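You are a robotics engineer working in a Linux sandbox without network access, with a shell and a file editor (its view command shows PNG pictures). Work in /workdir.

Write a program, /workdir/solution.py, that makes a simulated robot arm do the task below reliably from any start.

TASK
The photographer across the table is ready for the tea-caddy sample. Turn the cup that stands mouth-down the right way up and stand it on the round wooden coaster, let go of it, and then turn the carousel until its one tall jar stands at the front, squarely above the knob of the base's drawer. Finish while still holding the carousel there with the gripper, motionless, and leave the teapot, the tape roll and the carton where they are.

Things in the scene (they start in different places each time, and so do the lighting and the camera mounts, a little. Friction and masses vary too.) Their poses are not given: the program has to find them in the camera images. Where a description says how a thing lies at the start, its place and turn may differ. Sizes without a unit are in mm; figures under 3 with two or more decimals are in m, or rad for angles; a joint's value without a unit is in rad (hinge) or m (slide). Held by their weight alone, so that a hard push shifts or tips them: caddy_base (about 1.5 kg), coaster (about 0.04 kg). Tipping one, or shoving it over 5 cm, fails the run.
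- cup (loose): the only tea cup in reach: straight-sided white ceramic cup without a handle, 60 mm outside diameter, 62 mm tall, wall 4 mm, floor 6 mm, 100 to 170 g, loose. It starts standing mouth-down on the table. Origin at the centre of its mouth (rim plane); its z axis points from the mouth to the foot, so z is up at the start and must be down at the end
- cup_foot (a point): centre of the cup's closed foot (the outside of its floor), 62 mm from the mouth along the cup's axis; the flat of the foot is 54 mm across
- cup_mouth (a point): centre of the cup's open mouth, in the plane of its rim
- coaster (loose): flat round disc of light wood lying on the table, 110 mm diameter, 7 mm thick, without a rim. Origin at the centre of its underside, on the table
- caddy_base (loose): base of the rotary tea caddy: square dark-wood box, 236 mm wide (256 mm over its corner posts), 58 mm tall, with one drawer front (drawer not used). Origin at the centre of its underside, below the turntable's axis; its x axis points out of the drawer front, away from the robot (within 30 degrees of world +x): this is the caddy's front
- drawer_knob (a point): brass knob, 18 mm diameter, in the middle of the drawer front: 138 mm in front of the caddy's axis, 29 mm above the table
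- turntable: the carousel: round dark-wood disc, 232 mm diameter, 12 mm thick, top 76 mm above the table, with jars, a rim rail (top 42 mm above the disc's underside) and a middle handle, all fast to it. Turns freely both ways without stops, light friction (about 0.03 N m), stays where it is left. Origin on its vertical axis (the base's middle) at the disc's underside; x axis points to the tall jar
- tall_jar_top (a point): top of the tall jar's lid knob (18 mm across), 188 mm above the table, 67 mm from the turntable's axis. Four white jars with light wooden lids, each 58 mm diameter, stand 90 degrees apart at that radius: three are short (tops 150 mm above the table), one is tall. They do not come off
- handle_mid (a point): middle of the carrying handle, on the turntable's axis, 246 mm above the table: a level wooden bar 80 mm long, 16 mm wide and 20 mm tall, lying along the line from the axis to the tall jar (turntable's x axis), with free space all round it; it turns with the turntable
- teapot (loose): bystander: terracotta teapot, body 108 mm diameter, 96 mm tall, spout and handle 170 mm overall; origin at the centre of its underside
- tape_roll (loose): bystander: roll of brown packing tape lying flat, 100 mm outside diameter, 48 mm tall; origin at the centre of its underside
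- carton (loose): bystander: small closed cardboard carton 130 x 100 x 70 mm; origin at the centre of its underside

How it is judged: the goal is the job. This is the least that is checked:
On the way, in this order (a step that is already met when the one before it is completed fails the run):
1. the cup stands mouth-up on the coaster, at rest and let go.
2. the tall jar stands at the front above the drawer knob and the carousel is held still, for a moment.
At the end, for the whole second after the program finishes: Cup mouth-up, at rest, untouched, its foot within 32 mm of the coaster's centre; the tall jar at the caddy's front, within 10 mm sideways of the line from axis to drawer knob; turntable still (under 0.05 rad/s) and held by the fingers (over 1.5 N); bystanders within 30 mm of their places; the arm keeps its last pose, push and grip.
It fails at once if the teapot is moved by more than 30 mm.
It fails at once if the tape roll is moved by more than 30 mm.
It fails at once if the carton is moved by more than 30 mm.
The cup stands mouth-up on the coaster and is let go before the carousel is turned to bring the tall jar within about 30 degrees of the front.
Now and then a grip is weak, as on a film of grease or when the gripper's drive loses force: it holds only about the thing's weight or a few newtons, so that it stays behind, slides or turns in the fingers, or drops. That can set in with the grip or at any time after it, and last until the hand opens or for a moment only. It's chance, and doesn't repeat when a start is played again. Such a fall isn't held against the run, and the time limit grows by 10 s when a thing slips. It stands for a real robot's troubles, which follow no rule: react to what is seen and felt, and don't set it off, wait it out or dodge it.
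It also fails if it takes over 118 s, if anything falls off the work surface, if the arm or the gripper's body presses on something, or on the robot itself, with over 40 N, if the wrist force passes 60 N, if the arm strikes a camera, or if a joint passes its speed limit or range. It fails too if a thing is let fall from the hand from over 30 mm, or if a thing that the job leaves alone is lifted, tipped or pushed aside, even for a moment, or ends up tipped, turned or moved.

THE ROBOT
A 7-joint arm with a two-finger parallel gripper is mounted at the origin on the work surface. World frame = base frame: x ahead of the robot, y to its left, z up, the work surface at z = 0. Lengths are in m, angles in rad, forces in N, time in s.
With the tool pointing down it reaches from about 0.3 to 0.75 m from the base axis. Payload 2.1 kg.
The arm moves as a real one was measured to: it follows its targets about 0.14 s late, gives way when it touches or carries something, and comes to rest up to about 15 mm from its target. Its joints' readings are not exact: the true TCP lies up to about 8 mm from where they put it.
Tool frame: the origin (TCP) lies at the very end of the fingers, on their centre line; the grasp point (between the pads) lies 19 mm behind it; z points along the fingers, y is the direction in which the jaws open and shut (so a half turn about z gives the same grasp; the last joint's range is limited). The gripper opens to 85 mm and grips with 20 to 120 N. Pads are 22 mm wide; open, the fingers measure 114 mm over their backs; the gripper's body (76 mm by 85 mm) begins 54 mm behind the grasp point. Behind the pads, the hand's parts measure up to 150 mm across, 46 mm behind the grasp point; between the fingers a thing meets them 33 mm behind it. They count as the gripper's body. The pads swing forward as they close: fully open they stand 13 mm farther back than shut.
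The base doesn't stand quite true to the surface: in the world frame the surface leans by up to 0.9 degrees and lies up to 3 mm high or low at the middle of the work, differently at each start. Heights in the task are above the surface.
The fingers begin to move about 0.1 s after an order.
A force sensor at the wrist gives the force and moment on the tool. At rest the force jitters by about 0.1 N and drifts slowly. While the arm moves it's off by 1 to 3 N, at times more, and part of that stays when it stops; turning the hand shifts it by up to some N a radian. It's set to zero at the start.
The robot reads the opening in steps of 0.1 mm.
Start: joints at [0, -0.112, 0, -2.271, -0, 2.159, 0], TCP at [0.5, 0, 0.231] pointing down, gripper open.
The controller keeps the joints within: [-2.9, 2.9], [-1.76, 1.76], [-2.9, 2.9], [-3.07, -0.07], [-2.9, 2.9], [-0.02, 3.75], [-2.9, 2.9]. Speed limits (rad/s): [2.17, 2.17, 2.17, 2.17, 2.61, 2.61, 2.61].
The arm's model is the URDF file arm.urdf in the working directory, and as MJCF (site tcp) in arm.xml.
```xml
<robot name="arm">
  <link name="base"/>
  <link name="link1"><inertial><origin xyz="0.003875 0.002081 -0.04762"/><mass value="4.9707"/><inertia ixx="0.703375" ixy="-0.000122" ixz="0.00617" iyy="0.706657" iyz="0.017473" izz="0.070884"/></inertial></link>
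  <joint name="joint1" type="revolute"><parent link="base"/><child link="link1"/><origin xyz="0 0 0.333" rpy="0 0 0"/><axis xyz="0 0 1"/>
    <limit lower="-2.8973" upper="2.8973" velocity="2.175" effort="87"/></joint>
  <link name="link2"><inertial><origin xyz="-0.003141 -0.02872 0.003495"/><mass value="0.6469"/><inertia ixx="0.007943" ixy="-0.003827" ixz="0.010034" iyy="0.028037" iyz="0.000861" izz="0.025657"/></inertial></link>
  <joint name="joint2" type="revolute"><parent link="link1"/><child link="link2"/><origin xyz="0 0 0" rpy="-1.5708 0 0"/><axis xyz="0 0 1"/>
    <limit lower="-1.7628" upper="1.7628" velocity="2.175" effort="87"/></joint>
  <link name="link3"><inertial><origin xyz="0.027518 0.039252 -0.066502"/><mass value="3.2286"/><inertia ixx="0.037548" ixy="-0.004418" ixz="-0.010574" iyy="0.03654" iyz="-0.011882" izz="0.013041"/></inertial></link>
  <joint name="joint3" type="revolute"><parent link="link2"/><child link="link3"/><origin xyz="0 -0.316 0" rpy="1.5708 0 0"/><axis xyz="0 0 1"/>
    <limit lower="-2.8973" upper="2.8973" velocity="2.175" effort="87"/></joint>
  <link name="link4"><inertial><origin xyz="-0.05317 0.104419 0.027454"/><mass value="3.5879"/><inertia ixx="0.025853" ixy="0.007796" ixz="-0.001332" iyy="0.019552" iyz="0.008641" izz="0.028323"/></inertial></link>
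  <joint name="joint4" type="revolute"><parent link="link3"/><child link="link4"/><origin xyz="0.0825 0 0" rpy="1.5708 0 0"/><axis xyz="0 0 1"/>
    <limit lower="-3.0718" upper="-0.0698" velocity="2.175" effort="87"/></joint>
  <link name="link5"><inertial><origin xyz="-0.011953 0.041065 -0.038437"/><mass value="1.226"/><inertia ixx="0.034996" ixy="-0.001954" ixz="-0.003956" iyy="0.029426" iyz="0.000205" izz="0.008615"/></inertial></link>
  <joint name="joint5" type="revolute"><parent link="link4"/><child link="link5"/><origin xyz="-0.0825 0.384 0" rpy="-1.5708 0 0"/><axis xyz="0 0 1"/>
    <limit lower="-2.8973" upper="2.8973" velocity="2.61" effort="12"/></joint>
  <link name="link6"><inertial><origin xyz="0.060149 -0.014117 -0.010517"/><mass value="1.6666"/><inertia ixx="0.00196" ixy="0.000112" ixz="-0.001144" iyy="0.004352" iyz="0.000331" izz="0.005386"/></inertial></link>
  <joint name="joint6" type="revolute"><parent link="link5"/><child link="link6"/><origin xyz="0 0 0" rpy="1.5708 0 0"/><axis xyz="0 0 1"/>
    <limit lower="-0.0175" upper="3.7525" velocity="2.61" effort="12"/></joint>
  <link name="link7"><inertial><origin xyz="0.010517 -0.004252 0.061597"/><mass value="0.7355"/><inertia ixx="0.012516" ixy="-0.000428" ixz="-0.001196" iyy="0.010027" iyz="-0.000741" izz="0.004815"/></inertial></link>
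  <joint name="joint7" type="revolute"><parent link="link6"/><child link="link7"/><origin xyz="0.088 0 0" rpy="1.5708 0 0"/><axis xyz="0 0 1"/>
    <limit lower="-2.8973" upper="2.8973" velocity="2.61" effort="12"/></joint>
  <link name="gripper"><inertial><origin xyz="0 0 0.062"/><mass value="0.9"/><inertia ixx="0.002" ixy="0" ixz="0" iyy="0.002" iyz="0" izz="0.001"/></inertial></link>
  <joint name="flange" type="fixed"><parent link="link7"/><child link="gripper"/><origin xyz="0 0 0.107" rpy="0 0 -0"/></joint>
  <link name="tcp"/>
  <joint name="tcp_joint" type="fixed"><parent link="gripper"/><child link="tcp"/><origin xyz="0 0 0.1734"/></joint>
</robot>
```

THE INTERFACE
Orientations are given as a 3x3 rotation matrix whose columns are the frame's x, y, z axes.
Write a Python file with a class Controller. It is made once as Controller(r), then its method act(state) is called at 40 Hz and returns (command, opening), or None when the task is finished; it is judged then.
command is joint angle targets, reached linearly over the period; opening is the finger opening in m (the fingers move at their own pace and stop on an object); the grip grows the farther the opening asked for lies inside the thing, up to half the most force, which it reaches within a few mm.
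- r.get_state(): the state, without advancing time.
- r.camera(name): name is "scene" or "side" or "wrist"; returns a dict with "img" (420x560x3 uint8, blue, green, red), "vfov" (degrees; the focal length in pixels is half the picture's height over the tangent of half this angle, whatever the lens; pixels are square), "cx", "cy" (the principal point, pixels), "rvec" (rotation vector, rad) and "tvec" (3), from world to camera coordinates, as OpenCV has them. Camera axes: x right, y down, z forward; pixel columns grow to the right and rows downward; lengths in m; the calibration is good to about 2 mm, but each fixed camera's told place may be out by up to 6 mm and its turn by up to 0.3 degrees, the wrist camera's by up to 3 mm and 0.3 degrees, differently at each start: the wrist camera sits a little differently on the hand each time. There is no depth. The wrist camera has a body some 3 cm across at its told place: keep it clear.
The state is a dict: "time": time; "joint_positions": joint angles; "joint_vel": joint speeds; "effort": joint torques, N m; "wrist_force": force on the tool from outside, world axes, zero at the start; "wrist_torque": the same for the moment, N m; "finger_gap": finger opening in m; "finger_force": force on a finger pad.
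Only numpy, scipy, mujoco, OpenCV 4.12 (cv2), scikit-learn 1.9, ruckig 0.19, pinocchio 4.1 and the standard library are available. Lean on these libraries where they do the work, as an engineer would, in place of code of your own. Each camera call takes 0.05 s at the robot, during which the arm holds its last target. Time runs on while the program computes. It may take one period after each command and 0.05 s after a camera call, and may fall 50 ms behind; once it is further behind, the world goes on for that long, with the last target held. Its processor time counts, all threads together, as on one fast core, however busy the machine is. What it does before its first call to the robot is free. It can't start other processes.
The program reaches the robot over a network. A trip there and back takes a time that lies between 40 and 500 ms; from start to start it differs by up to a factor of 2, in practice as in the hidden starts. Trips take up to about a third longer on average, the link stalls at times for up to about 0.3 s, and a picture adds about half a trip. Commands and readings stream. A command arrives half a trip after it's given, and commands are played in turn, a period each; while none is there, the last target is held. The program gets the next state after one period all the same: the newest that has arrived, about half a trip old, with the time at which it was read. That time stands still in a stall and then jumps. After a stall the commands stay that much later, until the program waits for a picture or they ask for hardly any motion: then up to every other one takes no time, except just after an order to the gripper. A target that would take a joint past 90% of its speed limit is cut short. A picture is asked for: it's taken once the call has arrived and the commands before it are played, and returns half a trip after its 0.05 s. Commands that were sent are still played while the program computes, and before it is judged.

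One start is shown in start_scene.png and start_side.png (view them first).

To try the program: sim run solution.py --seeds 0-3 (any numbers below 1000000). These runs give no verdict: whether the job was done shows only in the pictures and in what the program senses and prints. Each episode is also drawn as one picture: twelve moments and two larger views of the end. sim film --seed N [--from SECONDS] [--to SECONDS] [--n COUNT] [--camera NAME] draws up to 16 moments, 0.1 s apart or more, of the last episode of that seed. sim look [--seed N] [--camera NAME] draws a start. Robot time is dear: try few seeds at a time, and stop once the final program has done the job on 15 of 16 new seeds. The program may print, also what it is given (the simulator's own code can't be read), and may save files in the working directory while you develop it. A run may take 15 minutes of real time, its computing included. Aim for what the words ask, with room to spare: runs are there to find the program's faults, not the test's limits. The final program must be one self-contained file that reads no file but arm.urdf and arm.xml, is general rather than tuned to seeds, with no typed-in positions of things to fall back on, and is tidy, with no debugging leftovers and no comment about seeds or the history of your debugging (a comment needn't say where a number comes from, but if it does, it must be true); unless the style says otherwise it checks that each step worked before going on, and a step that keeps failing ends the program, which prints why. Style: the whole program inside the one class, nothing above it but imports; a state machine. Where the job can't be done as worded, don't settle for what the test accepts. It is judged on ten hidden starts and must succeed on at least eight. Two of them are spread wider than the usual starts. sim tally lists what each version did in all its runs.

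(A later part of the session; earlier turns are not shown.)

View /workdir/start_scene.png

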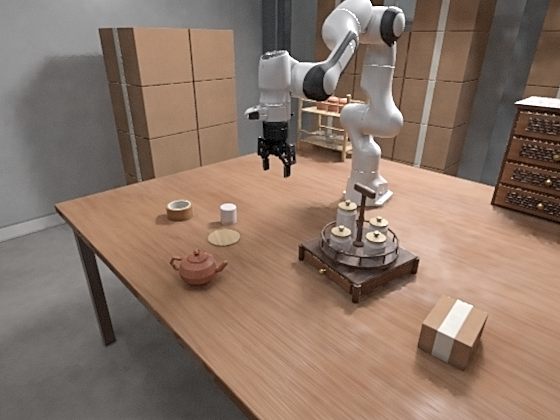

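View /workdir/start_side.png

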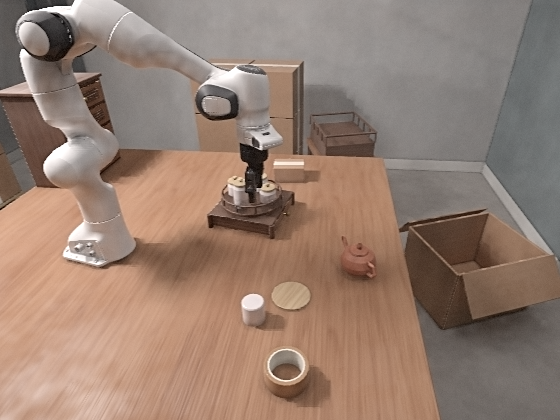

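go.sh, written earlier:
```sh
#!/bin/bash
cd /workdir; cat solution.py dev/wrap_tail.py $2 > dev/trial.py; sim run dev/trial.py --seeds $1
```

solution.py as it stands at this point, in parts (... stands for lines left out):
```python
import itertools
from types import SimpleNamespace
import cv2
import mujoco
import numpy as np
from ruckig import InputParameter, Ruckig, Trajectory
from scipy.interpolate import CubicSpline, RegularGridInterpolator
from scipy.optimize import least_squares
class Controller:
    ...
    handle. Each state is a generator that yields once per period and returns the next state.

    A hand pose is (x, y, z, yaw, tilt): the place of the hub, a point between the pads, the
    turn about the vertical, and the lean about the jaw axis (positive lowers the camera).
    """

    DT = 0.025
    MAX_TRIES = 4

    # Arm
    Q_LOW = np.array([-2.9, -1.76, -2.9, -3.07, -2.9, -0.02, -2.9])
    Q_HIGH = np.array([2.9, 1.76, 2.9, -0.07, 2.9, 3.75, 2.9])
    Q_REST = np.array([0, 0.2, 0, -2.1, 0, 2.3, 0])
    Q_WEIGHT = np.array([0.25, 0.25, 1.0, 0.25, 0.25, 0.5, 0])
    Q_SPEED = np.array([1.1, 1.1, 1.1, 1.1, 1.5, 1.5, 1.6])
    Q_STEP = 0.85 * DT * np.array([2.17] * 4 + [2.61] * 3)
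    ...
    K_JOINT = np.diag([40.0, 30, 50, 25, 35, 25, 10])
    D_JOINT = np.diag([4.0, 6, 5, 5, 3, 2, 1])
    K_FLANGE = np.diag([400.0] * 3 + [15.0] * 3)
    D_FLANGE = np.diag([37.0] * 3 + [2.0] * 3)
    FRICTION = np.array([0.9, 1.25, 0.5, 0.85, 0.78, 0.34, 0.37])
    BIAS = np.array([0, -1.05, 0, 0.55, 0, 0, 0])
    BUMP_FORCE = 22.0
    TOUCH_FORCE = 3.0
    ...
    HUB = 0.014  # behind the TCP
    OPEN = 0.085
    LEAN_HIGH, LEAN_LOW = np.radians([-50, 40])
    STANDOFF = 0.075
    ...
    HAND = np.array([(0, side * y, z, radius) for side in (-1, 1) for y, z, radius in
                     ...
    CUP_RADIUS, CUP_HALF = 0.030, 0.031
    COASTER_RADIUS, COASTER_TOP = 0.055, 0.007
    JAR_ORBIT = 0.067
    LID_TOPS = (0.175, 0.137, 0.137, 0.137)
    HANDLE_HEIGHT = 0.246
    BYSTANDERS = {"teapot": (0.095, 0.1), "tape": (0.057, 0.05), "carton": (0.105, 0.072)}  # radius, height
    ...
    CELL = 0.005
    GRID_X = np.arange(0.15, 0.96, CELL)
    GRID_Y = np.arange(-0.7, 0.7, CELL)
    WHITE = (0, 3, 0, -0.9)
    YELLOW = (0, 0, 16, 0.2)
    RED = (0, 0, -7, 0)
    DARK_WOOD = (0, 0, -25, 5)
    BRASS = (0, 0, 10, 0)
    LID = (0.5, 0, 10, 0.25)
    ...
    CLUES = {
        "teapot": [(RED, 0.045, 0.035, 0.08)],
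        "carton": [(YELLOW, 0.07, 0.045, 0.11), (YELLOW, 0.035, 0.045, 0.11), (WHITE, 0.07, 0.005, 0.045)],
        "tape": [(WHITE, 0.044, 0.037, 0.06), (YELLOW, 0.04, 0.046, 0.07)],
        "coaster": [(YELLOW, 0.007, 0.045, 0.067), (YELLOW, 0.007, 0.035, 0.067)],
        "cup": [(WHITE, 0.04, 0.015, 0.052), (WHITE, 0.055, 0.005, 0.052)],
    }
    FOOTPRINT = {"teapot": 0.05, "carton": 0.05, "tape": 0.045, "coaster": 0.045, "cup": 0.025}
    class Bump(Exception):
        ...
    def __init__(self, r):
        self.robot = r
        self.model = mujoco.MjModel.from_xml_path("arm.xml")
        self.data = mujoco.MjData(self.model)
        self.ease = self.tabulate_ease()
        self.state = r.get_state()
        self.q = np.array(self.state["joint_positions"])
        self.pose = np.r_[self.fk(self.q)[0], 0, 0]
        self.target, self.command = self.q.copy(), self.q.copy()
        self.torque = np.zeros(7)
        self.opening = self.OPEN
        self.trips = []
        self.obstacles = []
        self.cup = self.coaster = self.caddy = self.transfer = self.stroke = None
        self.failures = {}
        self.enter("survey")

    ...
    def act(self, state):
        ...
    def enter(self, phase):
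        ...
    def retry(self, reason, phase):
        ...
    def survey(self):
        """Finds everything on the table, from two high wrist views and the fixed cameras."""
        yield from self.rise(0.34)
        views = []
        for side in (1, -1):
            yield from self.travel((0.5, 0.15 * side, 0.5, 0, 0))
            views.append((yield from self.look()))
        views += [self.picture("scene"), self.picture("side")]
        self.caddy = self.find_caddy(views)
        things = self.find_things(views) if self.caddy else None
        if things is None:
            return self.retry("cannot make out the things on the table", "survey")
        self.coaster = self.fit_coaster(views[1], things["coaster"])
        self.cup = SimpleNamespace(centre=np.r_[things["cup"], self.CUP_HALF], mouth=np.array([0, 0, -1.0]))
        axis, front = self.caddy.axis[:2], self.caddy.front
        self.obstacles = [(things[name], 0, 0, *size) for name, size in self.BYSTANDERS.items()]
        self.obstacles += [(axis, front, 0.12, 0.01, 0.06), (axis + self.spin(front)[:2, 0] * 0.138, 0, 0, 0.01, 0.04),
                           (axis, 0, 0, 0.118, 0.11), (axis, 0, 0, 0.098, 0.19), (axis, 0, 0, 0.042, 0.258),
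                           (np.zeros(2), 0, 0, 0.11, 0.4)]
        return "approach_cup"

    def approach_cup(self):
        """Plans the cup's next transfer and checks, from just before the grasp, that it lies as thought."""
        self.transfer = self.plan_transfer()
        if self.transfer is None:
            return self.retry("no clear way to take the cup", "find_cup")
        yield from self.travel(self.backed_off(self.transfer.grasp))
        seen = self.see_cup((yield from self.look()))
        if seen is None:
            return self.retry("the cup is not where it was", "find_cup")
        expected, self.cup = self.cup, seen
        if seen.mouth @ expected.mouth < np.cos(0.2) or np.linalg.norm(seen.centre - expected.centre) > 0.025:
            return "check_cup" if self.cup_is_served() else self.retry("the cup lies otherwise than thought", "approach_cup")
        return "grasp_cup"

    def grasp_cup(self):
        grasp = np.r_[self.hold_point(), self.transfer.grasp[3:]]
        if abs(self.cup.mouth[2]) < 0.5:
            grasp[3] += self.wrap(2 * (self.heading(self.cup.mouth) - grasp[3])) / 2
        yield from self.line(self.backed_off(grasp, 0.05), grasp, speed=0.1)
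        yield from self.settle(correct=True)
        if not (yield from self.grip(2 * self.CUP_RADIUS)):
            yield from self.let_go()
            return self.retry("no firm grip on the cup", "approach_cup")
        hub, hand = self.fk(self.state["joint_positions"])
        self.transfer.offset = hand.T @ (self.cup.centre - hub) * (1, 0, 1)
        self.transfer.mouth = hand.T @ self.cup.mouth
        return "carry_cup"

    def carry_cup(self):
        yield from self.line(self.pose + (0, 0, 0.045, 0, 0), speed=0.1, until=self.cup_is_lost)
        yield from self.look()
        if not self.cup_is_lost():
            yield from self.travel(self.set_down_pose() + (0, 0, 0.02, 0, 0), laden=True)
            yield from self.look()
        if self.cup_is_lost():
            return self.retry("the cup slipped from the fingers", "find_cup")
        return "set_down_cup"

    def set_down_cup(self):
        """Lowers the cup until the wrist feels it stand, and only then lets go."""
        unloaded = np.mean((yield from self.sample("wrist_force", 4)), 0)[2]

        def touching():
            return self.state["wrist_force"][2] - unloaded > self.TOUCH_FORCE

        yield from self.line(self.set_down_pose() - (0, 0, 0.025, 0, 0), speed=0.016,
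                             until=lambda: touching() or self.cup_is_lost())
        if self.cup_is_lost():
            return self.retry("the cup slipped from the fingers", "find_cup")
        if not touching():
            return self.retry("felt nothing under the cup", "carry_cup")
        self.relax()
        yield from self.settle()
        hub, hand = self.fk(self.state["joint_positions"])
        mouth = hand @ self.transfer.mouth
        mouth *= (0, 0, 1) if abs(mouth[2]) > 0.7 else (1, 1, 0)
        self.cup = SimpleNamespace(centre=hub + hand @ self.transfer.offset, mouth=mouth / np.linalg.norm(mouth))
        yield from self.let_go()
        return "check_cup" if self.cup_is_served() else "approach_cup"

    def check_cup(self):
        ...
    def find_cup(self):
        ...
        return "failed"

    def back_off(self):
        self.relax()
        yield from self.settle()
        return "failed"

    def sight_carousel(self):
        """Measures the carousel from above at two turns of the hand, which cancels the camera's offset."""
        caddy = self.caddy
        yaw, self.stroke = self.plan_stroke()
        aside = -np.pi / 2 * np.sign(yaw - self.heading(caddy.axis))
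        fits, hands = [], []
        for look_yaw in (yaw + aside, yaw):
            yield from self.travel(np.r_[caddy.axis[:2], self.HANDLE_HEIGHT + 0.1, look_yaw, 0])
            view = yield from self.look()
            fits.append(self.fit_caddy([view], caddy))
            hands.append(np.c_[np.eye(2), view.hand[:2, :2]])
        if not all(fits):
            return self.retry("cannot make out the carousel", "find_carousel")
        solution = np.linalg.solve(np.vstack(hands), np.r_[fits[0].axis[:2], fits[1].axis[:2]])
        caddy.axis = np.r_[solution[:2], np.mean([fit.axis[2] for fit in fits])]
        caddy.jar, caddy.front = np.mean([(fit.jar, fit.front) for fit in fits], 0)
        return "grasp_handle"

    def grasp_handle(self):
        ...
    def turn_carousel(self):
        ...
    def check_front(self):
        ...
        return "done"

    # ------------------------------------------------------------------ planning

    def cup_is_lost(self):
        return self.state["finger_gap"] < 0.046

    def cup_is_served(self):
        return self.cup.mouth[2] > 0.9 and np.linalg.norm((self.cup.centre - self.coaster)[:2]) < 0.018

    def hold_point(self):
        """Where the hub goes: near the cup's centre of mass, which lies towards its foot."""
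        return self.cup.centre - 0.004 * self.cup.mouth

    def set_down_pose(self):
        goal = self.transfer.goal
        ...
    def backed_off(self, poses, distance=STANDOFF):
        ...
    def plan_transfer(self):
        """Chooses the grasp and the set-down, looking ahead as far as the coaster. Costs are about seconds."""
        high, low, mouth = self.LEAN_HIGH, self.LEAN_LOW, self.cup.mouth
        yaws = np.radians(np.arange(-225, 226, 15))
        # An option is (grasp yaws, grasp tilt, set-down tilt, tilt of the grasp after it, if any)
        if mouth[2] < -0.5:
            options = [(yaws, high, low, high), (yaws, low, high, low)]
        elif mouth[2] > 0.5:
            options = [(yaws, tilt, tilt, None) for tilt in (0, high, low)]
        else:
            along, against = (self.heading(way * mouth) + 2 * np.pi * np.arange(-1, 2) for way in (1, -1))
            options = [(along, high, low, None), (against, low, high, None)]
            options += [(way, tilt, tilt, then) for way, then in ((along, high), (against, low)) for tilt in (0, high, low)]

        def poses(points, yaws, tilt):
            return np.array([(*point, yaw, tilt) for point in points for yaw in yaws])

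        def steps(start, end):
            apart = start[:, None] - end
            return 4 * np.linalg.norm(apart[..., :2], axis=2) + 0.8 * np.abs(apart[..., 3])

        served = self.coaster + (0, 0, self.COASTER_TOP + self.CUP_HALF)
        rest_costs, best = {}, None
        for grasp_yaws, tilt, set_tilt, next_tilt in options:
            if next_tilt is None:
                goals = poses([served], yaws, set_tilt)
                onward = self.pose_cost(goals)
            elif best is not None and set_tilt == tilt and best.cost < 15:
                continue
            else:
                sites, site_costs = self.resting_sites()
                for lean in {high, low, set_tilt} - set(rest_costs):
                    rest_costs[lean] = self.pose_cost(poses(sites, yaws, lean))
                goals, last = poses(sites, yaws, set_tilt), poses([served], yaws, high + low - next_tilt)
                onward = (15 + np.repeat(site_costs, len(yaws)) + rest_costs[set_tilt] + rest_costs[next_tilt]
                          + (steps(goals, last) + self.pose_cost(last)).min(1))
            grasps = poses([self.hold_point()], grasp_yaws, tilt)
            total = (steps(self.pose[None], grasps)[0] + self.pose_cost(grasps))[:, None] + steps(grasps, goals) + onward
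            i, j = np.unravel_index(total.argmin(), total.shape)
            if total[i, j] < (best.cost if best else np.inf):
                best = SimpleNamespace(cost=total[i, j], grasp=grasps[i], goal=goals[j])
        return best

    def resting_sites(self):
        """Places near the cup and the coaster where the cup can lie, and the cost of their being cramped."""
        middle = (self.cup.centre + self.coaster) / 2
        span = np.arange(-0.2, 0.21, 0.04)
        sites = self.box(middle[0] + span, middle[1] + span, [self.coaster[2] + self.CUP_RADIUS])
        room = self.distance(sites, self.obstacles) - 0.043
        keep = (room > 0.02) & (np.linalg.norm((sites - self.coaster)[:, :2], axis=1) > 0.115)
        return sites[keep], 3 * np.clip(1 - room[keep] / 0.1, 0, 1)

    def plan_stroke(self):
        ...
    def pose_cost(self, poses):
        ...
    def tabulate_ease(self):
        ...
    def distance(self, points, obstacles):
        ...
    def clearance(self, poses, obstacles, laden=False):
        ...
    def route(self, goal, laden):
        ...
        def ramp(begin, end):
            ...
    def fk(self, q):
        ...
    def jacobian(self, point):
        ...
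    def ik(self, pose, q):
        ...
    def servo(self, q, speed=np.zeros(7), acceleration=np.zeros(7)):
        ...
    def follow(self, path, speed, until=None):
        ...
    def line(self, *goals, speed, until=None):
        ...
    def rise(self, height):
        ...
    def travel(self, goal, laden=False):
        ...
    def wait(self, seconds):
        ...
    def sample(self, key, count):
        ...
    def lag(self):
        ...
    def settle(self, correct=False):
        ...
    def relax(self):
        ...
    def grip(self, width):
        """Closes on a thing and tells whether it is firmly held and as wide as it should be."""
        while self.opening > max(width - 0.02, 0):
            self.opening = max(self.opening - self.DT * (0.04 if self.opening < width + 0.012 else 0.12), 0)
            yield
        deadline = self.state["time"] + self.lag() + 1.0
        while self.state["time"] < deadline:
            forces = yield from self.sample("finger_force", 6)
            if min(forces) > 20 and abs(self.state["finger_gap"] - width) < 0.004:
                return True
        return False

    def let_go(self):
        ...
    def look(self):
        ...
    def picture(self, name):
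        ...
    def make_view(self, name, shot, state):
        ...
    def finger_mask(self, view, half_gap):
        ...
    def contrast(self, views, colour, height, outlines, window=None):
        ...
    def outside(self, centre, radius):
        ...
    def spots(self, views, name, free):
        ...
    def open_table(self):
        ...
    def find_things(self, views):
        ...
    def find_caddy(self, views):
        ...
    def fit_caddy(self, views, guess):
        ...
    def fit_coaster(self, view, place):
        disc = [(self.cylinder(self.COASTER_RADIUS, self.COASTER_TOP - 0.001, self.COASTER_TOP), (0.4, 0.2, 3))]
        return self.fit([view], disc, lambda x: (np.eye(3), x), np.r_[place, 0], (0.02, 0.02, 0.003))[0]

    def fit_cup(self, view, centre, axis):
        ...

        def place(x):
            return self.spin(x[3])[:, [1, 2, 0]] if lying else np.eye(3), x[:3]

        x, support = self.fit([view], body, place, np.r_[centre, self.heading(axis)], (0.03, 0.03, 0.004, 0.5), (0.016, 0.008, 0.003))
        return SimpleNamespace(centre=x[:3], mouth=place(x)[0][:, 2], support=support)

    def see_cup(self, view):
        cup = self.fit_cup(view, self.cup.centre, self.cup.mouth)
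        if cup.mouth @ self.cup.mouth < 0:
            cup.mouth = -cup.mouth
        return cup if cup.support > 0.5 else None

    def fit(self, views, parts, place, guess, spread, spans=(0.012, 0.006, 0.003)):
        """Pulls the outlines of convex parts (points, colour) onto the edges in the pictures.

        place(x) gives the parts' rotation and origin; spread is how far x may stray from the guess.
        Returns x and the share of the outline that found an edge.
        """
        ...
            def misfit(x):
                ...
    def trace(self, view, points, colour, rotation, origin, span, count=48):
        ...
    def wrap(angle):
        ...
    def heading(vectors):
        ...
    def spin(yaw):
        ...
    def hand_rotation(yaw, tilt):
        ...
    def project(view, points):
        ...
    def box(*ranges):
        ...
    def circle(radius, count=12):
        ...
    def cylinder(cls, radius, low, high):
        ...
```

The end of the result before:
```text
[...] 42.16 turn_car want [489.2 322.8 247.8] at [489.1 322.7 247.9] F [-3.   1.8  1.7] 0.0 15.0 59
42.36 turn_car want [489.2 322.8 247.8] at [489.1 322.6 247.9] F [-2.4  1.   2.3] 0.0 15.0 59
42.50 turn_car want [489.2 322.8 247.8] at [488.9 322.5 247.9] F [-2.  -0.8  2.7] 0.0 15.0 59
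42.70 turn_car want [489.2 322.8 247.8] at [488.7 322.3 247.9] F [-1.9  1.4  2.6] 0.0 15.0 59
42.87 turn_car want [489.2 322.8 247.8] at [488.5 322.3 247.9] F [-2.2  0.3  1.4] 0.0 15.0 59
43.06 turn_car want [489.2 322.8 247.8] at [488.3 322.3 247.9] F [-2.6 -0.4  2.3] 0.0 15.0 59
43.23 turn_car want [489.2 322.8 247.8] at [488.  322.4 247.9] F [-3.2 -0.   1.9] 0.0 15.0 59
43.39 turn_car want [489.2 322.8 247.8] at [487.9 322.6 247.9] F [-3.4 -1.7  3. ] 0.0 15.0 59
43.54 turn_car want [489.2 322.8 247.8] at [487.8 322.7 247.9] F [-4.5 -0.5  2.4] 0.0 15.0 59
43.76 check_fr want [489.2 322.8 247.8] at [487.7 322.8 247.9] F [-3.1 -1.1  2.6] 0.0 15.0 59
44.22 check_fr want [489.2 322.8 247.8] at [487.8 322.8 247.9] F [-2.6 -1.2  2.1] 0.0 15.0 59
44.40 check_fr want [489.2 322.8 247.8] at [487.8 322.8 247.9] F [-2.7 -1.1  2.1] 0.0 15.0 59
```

```bash
cd /workdir; python - <<'E'
s=open('solution.py').read()
def rep(a,b,n=1):
    global s
    assert s.count(a)>=1,a
    s=s.replace(a,b)
def between(a,b,new):
    global s
    i=s.index(a); j=s.index(b,i); s=s[:i]+new+s[j:]
rep("MAX_TRIES = 4","MAX_TRIES = 5")
rep('''        self.coaster = self.fit_coaster(views[1], things["coaster"])
        self.cup = SimpleNamespace(centre=np.r_[things["cup"], self.CUP_HALF], mouth=np.array([0, 0, -1.0]))
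''','''        self.coaster = self.fit_coaster(views[1], things["coaster"])[0]
        self.cup = self.resting_cup(things["cup"], np.array([0, 0, -1.0]))
''')
between("    def approach_cup","    def grasp_cup",'''    def approach_cup(self):
        """Plans the cup's next transfer and checks from close by that it lies as thought."""
        self.transfer = self.plan_transfer()
        if self.transfer is None:
            return self.retry("no clear way to take the cup", "find_cup")
        standoff = self.backed_off(self.transfer.grasp)
        # A low camera would see the cup's shaded side, which takes on the table's colour.
        yield from self.travel(standoff if standoff[4] < 0 else self.overhead(self.cup.centre, standoff[3]))
        seen = self.see_cup((yield from self.look()))
        if seen is None:
            return self.retry("the cup is not where it was", "find_cup")
        expected, self.cup = self.cup, seen
        if seen.mouth @ expected.mouth < np.cos(0.25) or np.linalg.norm(seen.centre - expected.centre) > 0.025:
            return self.retry("the cup lies otherwise than thought", "inspect_cup")
        if standoff[4] >= 0:
            yield from self.travel(standoff)
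        return "grasp_cup"

''')
rep('''        self.transfer.mouth = hand.T @ self.cup.mouth
''','''        self.transfer.mouth = hand.T @ self.cup.mouth
''')
between("    def carry_cup","    def set_down_cup",'''    def carry_cup(self):
        """Lifts the cup, makes sure that it came along, and takes it low over the table to just above its goal."""
        yield from self.line(self.pose + (0, 0, 0.045, 0, 0), speed=0.1)
        yield from self.settle()
        if not self.cup_is_lost():
            yield from self.travel(self.set_down_pose() + (0, 0, 0.02, 0, 0), laden=True)
            yield from self.settle()
        return "lose_cup" if self.cup_is_lost() else "set_down_cup"

''')
rep('''            return self.retry("the cup slipped from the fingers", "find_cup")
        if not touching''','''            return "lose_cup"
        if not touching''')
between("        hub, hand = self.fk(self.state[\"joint_positions\"])\n        mouth = hand @","    def sight_carousel",'''        self.cup = self.cup_from_hand()
        yield from self.let_go()
        return "inspect_cup" if self.cup.mouth[2] > 0.5 else "approach_cup"

    def lose_cup(self):
        self.cup = self.cup_from_hand()
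        yield from self.rise(0.16)
        self.opening = self.OPEN
        return self.retry("the cup slipped from the fingers", "find_cup")

    def find_cup(self):
        """Searches the whole table for the cup, and for the coaster, which a falling cup may have shifted."""
        yield from self.rise(0.16)
        ahead = self.heading(self.cup.centre)
        yield from self.travel(np.r_[self.spin(ahead)[:2, 0] * 0.5, 0.45, ahead + np.clip(self.pose[3] - ahead, -1.6, 1.6), 0])
        views = [(yield from self.look()), self.picture("scene"), self.picture("side")]
        free = self.open_table()
        for centre, _, _, radius, _ in self.obstacles[:len(self.BYSTANDERS)]:
            free &= self.outside(centre, min(radius + 0.01, 0.075))
        places = [self.coaster] + [place for _, place in self.spots(views, "coaster", free)]
        coaster, support = max((self.fit_coaster(views[0], place) for place in places), key=lambda fit: fit[1])
        if support > 0.5:
            self.coaster = coaster
        score, place = self.spots(views, "cup", free)[0]
        if score < 0.3:
            return self.retry("cannot find the cup", "find_cup")
        self.cup = self.resting_cup(place, self.cup.mouth)
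        return "inspect_cup"

    def inspect_cup(self):
        """Looks at the cup from above; the work on it is over once it stands mouth-up in the coaster's middle."""
        yield from self.travel(self.overhead(self.cup.centre, self.pose[3]))
        view = yield from self.look()
        seen = self.see_cup(view)
        if seen is None:
            return self.retry("cannot make out the cup", "find_cup")
        self.cup = seen
        coaster, support = self.fit_coaster(view, self.coaster)
        if support > 0.5:
            self.coaster = coaster
        self.served = seen.mouth[2] > 0.5 and np.linalg.norm(seen.centre[:2] - self.coaster) < 0.018
        if self.served:
            return "sight_carousel"
        return self.retry("the cup does not stand mouth-up on the coaster yet", "approach_cup")

    def back_off(self):
        """Stops pushing, gets clear, and takes up the work again."""
        self.relax()
        yield from self.settle()
        holding = self.state["finger_force"] > 2
        if holding and self.served:
            yield from self.let_go()
        yield from self.line(self.backed_off(self.pose, 0.04), speed=0.1)
        if holding and not self.served:
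            return "carry_cup"
        self.opening = self.OPEN
        yield from self.rise(0.3)
        yield from self.line(np.r_[self.pose[:4], 0], speed=0.1)
        return "find_carousel" if self.served else "find_cup" if self.cup else "survey"

    def find_carousel(self):
        yield from self.travel(np.r_[self.caddy.axis[:2], 0.45, self.heading(self.caddy.axis), 0])
        caddy = self.find_caddy([(yield from self.look()), self.picture("scene"), self.picture("side")])
        if caddy is None:
            return self.retry("cannot find the carousel", "find_carousel")
        self.caddy = caddy
        return "sight_carousel"

''')
rep("        self.failures = {}\n","        self.served = False\n        self.failures = {}\n")
between("    def cup_is_served","    def hold_point",'''    def resting_cup(self, place, mouth):
        """The cup at rest at a place, standing or lying, whichever is nearer to the way its mouth points."""
        mouth = mouth * ((0, 0, 1) if abs(mouth[2]) > 0.7 else (1, 1, 0))
        floor = self.COASTER_TOP * (np.linalg.norm(place[:2] - self.coaster) < self.COASTER_RADIUS)
        return SimpleNamespace(centre=np.r_[place[:2], floor + self.CUP_HALF], mouth=mouth / np.linalg.norm(mouth))

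    def cup_from_hand(self):
        hub, hand = self.fk(self.state["joint_positions"])
        return self.resting_cup(hub + hand @ self.transfer.offset, hand @ self.transfer.mouth)

    def overhead(self, point, yaw):
        """A clear, upright pose from which the camera looks down on a point, turned as near to yaw as may be."""
        poses = self.box(point[:1], point[1:2], (0.14, 0.2, 0.26, 0.32), yaw + np.radians(np.arange(-180, 181, 30)), [0])
        costs = self.pose_cost(poses) + np.abs(poses[:, 3] - yaw) + 15 * poses[:, 2]
        if np.isinf(costs.min()):
            raise self.Bump("the cup is out of reach")
        return poses[costs.argmin()]

''')
rep("served = self.coaster + (0, 0, self.COASTER_TOP + self.CUP_HALF)","served = np.r_[self.coaster, self.COASTER_TOP + self.CUP_HALF]")
rep("            i, j = np.unravel_index(total.argmin(), total.shape)","            total += 3 * (tilt > 0)\n            i, j = np.unravel_index(total.argmin(), total.shape)")
rep("middle = (self.cup.centre + self.coaster) / 2","middle = (self.cup.centre[:2] + self.coaster) / 2")
rep("[self.coaster[2] + self.CUP_RADIUS])","[self.CUP_RADIUS])")
rep("np.linalg.norm((sites - self.coaster)[:, :2], axis=1)","np.linalg.norm(sites[:, :2] - self.coaster, axis=1)")
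rep('abs(self.state["finger_gap"] - width) < 0.004','abs(self.state["finger_gap"] - width) < 0.006')
rep('''        return self.fit([view], disc, lambda x: (np.eye(3), x), np.r_[place, 0], (0.02, 0.02, 0.003))[0]
''','''        x, support = self.fit([view], disc, lambda x: (np.eye(3), x), np.r_[place, 0], (0.02, 0.02, 0.003))
        return x[:2], support
''')
between("    def see_cup","    def fit(",'''    def see_cup(self, view):
        cup = self.fit_cup(view, self.resting_cup(self.cup.centre, self.cup.mouth).centre, self.cup.mouth)
        if cup.mouth @ self.cup.mouth < 0:
            cup.mouth = -cup.mouth
        return cup if cup.support > 0.4 else None

''')
open('solution.py','w').write(s)
E
cat > dev/hook_look.py <<'E'
_B2=Controller
class Controller(_B2):
    def extra(s,turns):
        y=s.pose[3]
        for d in turns:
            a=s.heading(s.cup.centre); d=-d*np.sign(y-a)
            yield from s.travel(s.overhead(s.cup.centre,y+d)); ph=s.phase; s.phase='extra'; yield from s.look(); s.phase=ph
    def approach_cup(s):
        if s.cup.mouth[2]<-.5: yield from s.extra([0])
        else: yield from s.extra([0,1.3,2.6])
        return (yield from super().approach_cup())
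E
dev/go.sh 2,8,9,14 dev/hook_look.py | cut -c1-330
```

```text
seed 2: ran (56.51 s, 0.34 s of it while the program computed)
  peaks (forces smoothed over 0.04 s; joint_speed as a share of its limit): {'wrist_N': 6.54, 'joint_speed': 0.71}
  printed:
    0.0 > survey 
    5.1 > approach_cup 
    10.8 > grasp_cup cup (centre=([ 0.6735, -0.0804,  0.0264]), mouth=([-0., -0., -1.]), support=(0.9661352376823635)) coaster [ 0.4723 -0.2844] (cost=(19.213514489022575), grasp=([ 0.67  , -0.075 ,  0.035 , -2.3562, -0.8727]), goal=([ 0.5312, -0.1797,  0.03  , -2.0944,  0.6981]))
    13.6 > carry_cup 
    17.8 > set_down_cup 
    22.2 > approach_cup 
    31.0 > grasp_cup cup (centre=([ 0.5321, -0.1775,  0.025 ]), mouth=([-0.504 , -0.8637,  0.    ]), support=(0.940051307456001)) coaster [ 0.4723 -0.2844] (cost=(2.603692148287374), grasp=([ 0.5355, -0.1752,  0.031 , -2.0962, -0.8727]), goal=([ 0.4723, -0.2844,  0.038 , -2.0944,  0.6981]))
    33.8 > carry_cup 
    37.8 > set_down_cup 
    41.9 > inspect_cup 
    43.6 > sight_carousel cup (centre=([ 0.4759, -0.2853,  0.0373]), mouth=([0., 0., 1.]), support=(0.9059957317950147)) coaster [ 0.4676 -0.2904]
    48.6 > grasp_handle (axis=([0.5515, 0.2677, 0.0036]), jar=(3.1997413874637233), front=(-0.4102511983887082)) 2.6780521626399896
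    51.5 > turn_carousel 
    53.8 > check_front 
    55.0 s: done, the tall jar is 0.8 degrees from the front
    55.0 > done (axis=([0.5515, 0.2677, 0.0036]), jar=(5.863122942013189), front=(-0.40601470066258727)) 0
    id 3928918
seed 8: ran (55.21 s, 0.33 s of it while the program computed)
  peaks (forces smoothed over 0.04 s; joint_speed as a share of its limit): {'wrist_N': 8.43, 'joint_speed': 0.76}
  printed:
    0.0 > survey 
    5.3 > approach_cup 
    9.9 > grasp_cup cup (centre=([ 0.3826, -0.3064,  0.0292]), mouth=([-0., -0., -1.]), support=(0.8087083344827114)) coaster [ 0.5971 -0.2045] (cost=(16.63054644642975), grasp=([ 0.37  , -0.31  ,  0.035 ,  0.5236, -0.8727]), goal=([ 0.4036, -0.2973,  0.03  ,  0.7854,  0.6981]))
    12.9 > carry_cup 
    16.9 > set_down_cup 
    20.5 > approach_cup 
    29.5 > grasp_cup cup (centre=([ 0.4086, -0.2929,  0.0299]), mouth=([0.7072, 0.707 , 0.    ]), support=(0.43822318451722575)) coaster [ 0.5971 -0.2045] (cost=(2.9712996169763066), grasp=([ 0.4023, -0.2999,  0.031 ,  0.7901, -0.8727]), goal=([ 0.5971, -0.2045,  0.038 ,  0.7854,  0.6981]))
    32.8 > carry_cup 
    36.7 > set_down_cup 
    41.5 > inspect_cup 
    43.5 > sight_carousel cup (centre=([ 0.6012, -0.2026,  0.0418]), mouth=([0., 0., 1.]), support=(0.9258892104859943)) coaster [ 0.595  -0.2035]
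    48.0 > grasp_handle (axis=([0.5007, 0.2454, 0.0021]), jar=(5.156332043532711), front=(0.285683167672161)) 1.4093705942690065
    50.9 > turn_carousel 
    52.4 > check_front 
    53.7 s: done, the tall jar is 0.4 degrees from the front
    53.7 > done (axis=([0.5007, 0.2454, 0.0021]), jar=(6.564666245866941), front=(0.28855477687774606)) 0
    id 3688440
seed 9: ran (60.33 s, 0.33 s of it while the program computed)
  peaks (forces smoothed over 0.04 s; joint_speed as a share of its limit): {'wrist_N': 8.76, 'joint_speed': 0.74}
  printed:
    0.0 > survey 
    5.2 > approach_cup 
    10.4 > grasp_cup cup (centre=([ 0.6179, -0.1015,  0.0306]), mouth=([-0., -0., -1.]), support=(0.8847816780253615)) coaster [ 0.3977 -0.312 ] (cost=(17.924612559542613), grasp=([ 0.61  , -0.09  ,  0.035 , -2.0944, -0.8727]), goal=([ 0.5038, -0.241 ,  0.03  , -2.0944,  0.6981]))
    13.3 > carry_cup 
    17.2 > set_down_cup 
    21.1 > approach_cup 
    29.7 > grasp_cup cup (centre=([ 0.5108, -0.2436,  0.0312]), mouth=([-0.5033, -0.8641,  0.    ]), support=(0.9048890235755168)) coaster [ 0.3977 -0.312 ] (cost=(2.6326876849764087), grasp=([ 0.5076, -0.236 ,  0.031 , -2.0958, -0.8727]), goal=([ 0.3977, -0.312 ,  0.038 , -2.0944,  0.6981]))
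    32.5 > carry_cup 
    36.4 > set_down_cup 
    38.1 s, set_down_cup: the hand met something
    38.1 > back_off 
    39.5 > carry_cup 
    42.4 > set_down_cup 
    46.2 > inspect_cup 
    47.9 > sight_carousel cup (centre=([ 0.4021, -0.3115,  0.044 ]), mouth=([0., 0., 1.]), support=(0.8787654817013691)) coaster [ 0.3977 -0.3159]
    52.5 > grasp_handle (axis=([0.4879, 0.1224, 0.0017]), jar=(4.428431368515966), front=(0.27753876686943874)) 2.1315750928356705
    55.4 > turn_carousel 
    57.4 > check_front 
    58.8 s: done, the tall jar is 0.2 degrees from the front
    58.8 > done (axis=([0.4879, 0.1224, 0.0017]), jar=(6.559399127388851), front=(0.2791453961655851)) 0
    id 3830878
seed 14: ran (57.98 s, 0.3 s of it while the program computed)
  peaks (forces smoothed over 0.04 s; joint_speed as a share of its limit): {'wrist_N': 7.79, 'joint_speed': 0.74}
  printed:
    0.0 > survey 
    5.5 > approach_cup 
    10.7 > grasp_cup cup (centre=([ 0.5901, -0.0844,  0.0301]), mouth=([-0., -0., -1.]), support=(0.7853523759822614)) coaster [ 0.5223 -0.2854] (cost=(18.408896864461614), grasp=([ 0.585 , -0.08  ,  0.035 , -1.8326, -0.8727]), goal=([ 0.3936, -0.2627,  0.03  , -2.0944,  0.6981]))
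    14.1 > carry_cup 
    18.4 > set_down_cup 
    22.6 > approach_cup 
    31.9 > grasp_cup cup (centre=([ 0.3895, -0.2601,  0.0286]), mouth=([-0.4882, -0.8727,  0.    ]), support=(0.9173890829193151)) coaster [ 0.5223 -0.2854] (cost=(2.603117023160904), grasp=([ 0.3984, -0.2586,  0.031 , -2.0932, -0.8727]), goal=([ 0.5223, -0.2854,  0.038 , -2.0944,  0.6981]))
    35.3 > carry_cup 
    39.2 > set_down_cup 
    43.3 > inspect_cup 
    45.1 > sight_carousel cup (centre=([ 0.5252, -0.2862,  0.0432]), mouth=([0., 0., 1.]), support=(0.825185798080924)) coaster [ 0.5191 -0.2879]
    49.7 > grasp_handle (axis=([0.4951, 0.1145, 0.0008]), jar=(4.158575354356038), front=(0.36022793786702767)) 2.486163627256982
    52.8 > turn_carousel 
    55.0 > check_front 
    56.4 s: done, the tall jar is 0.1 degrees from the front
    56.4 > done (axis=([0.4951, 0.1145, 0.0008]), jar=(6.6400893085647645), front=(0.35942523431579493)) 0
    id 3874700
seed 2 drawn, picture: /workdir/pics/film_28_2.png
seed 8 drawn, picture: /workdir/pics/film_28_8.png
seed 9 drawn, picture: /workdir/pics/film_28_9.png
seed 14 drawn, picture: /workdir/pics/film_28_14.png
4 run
```

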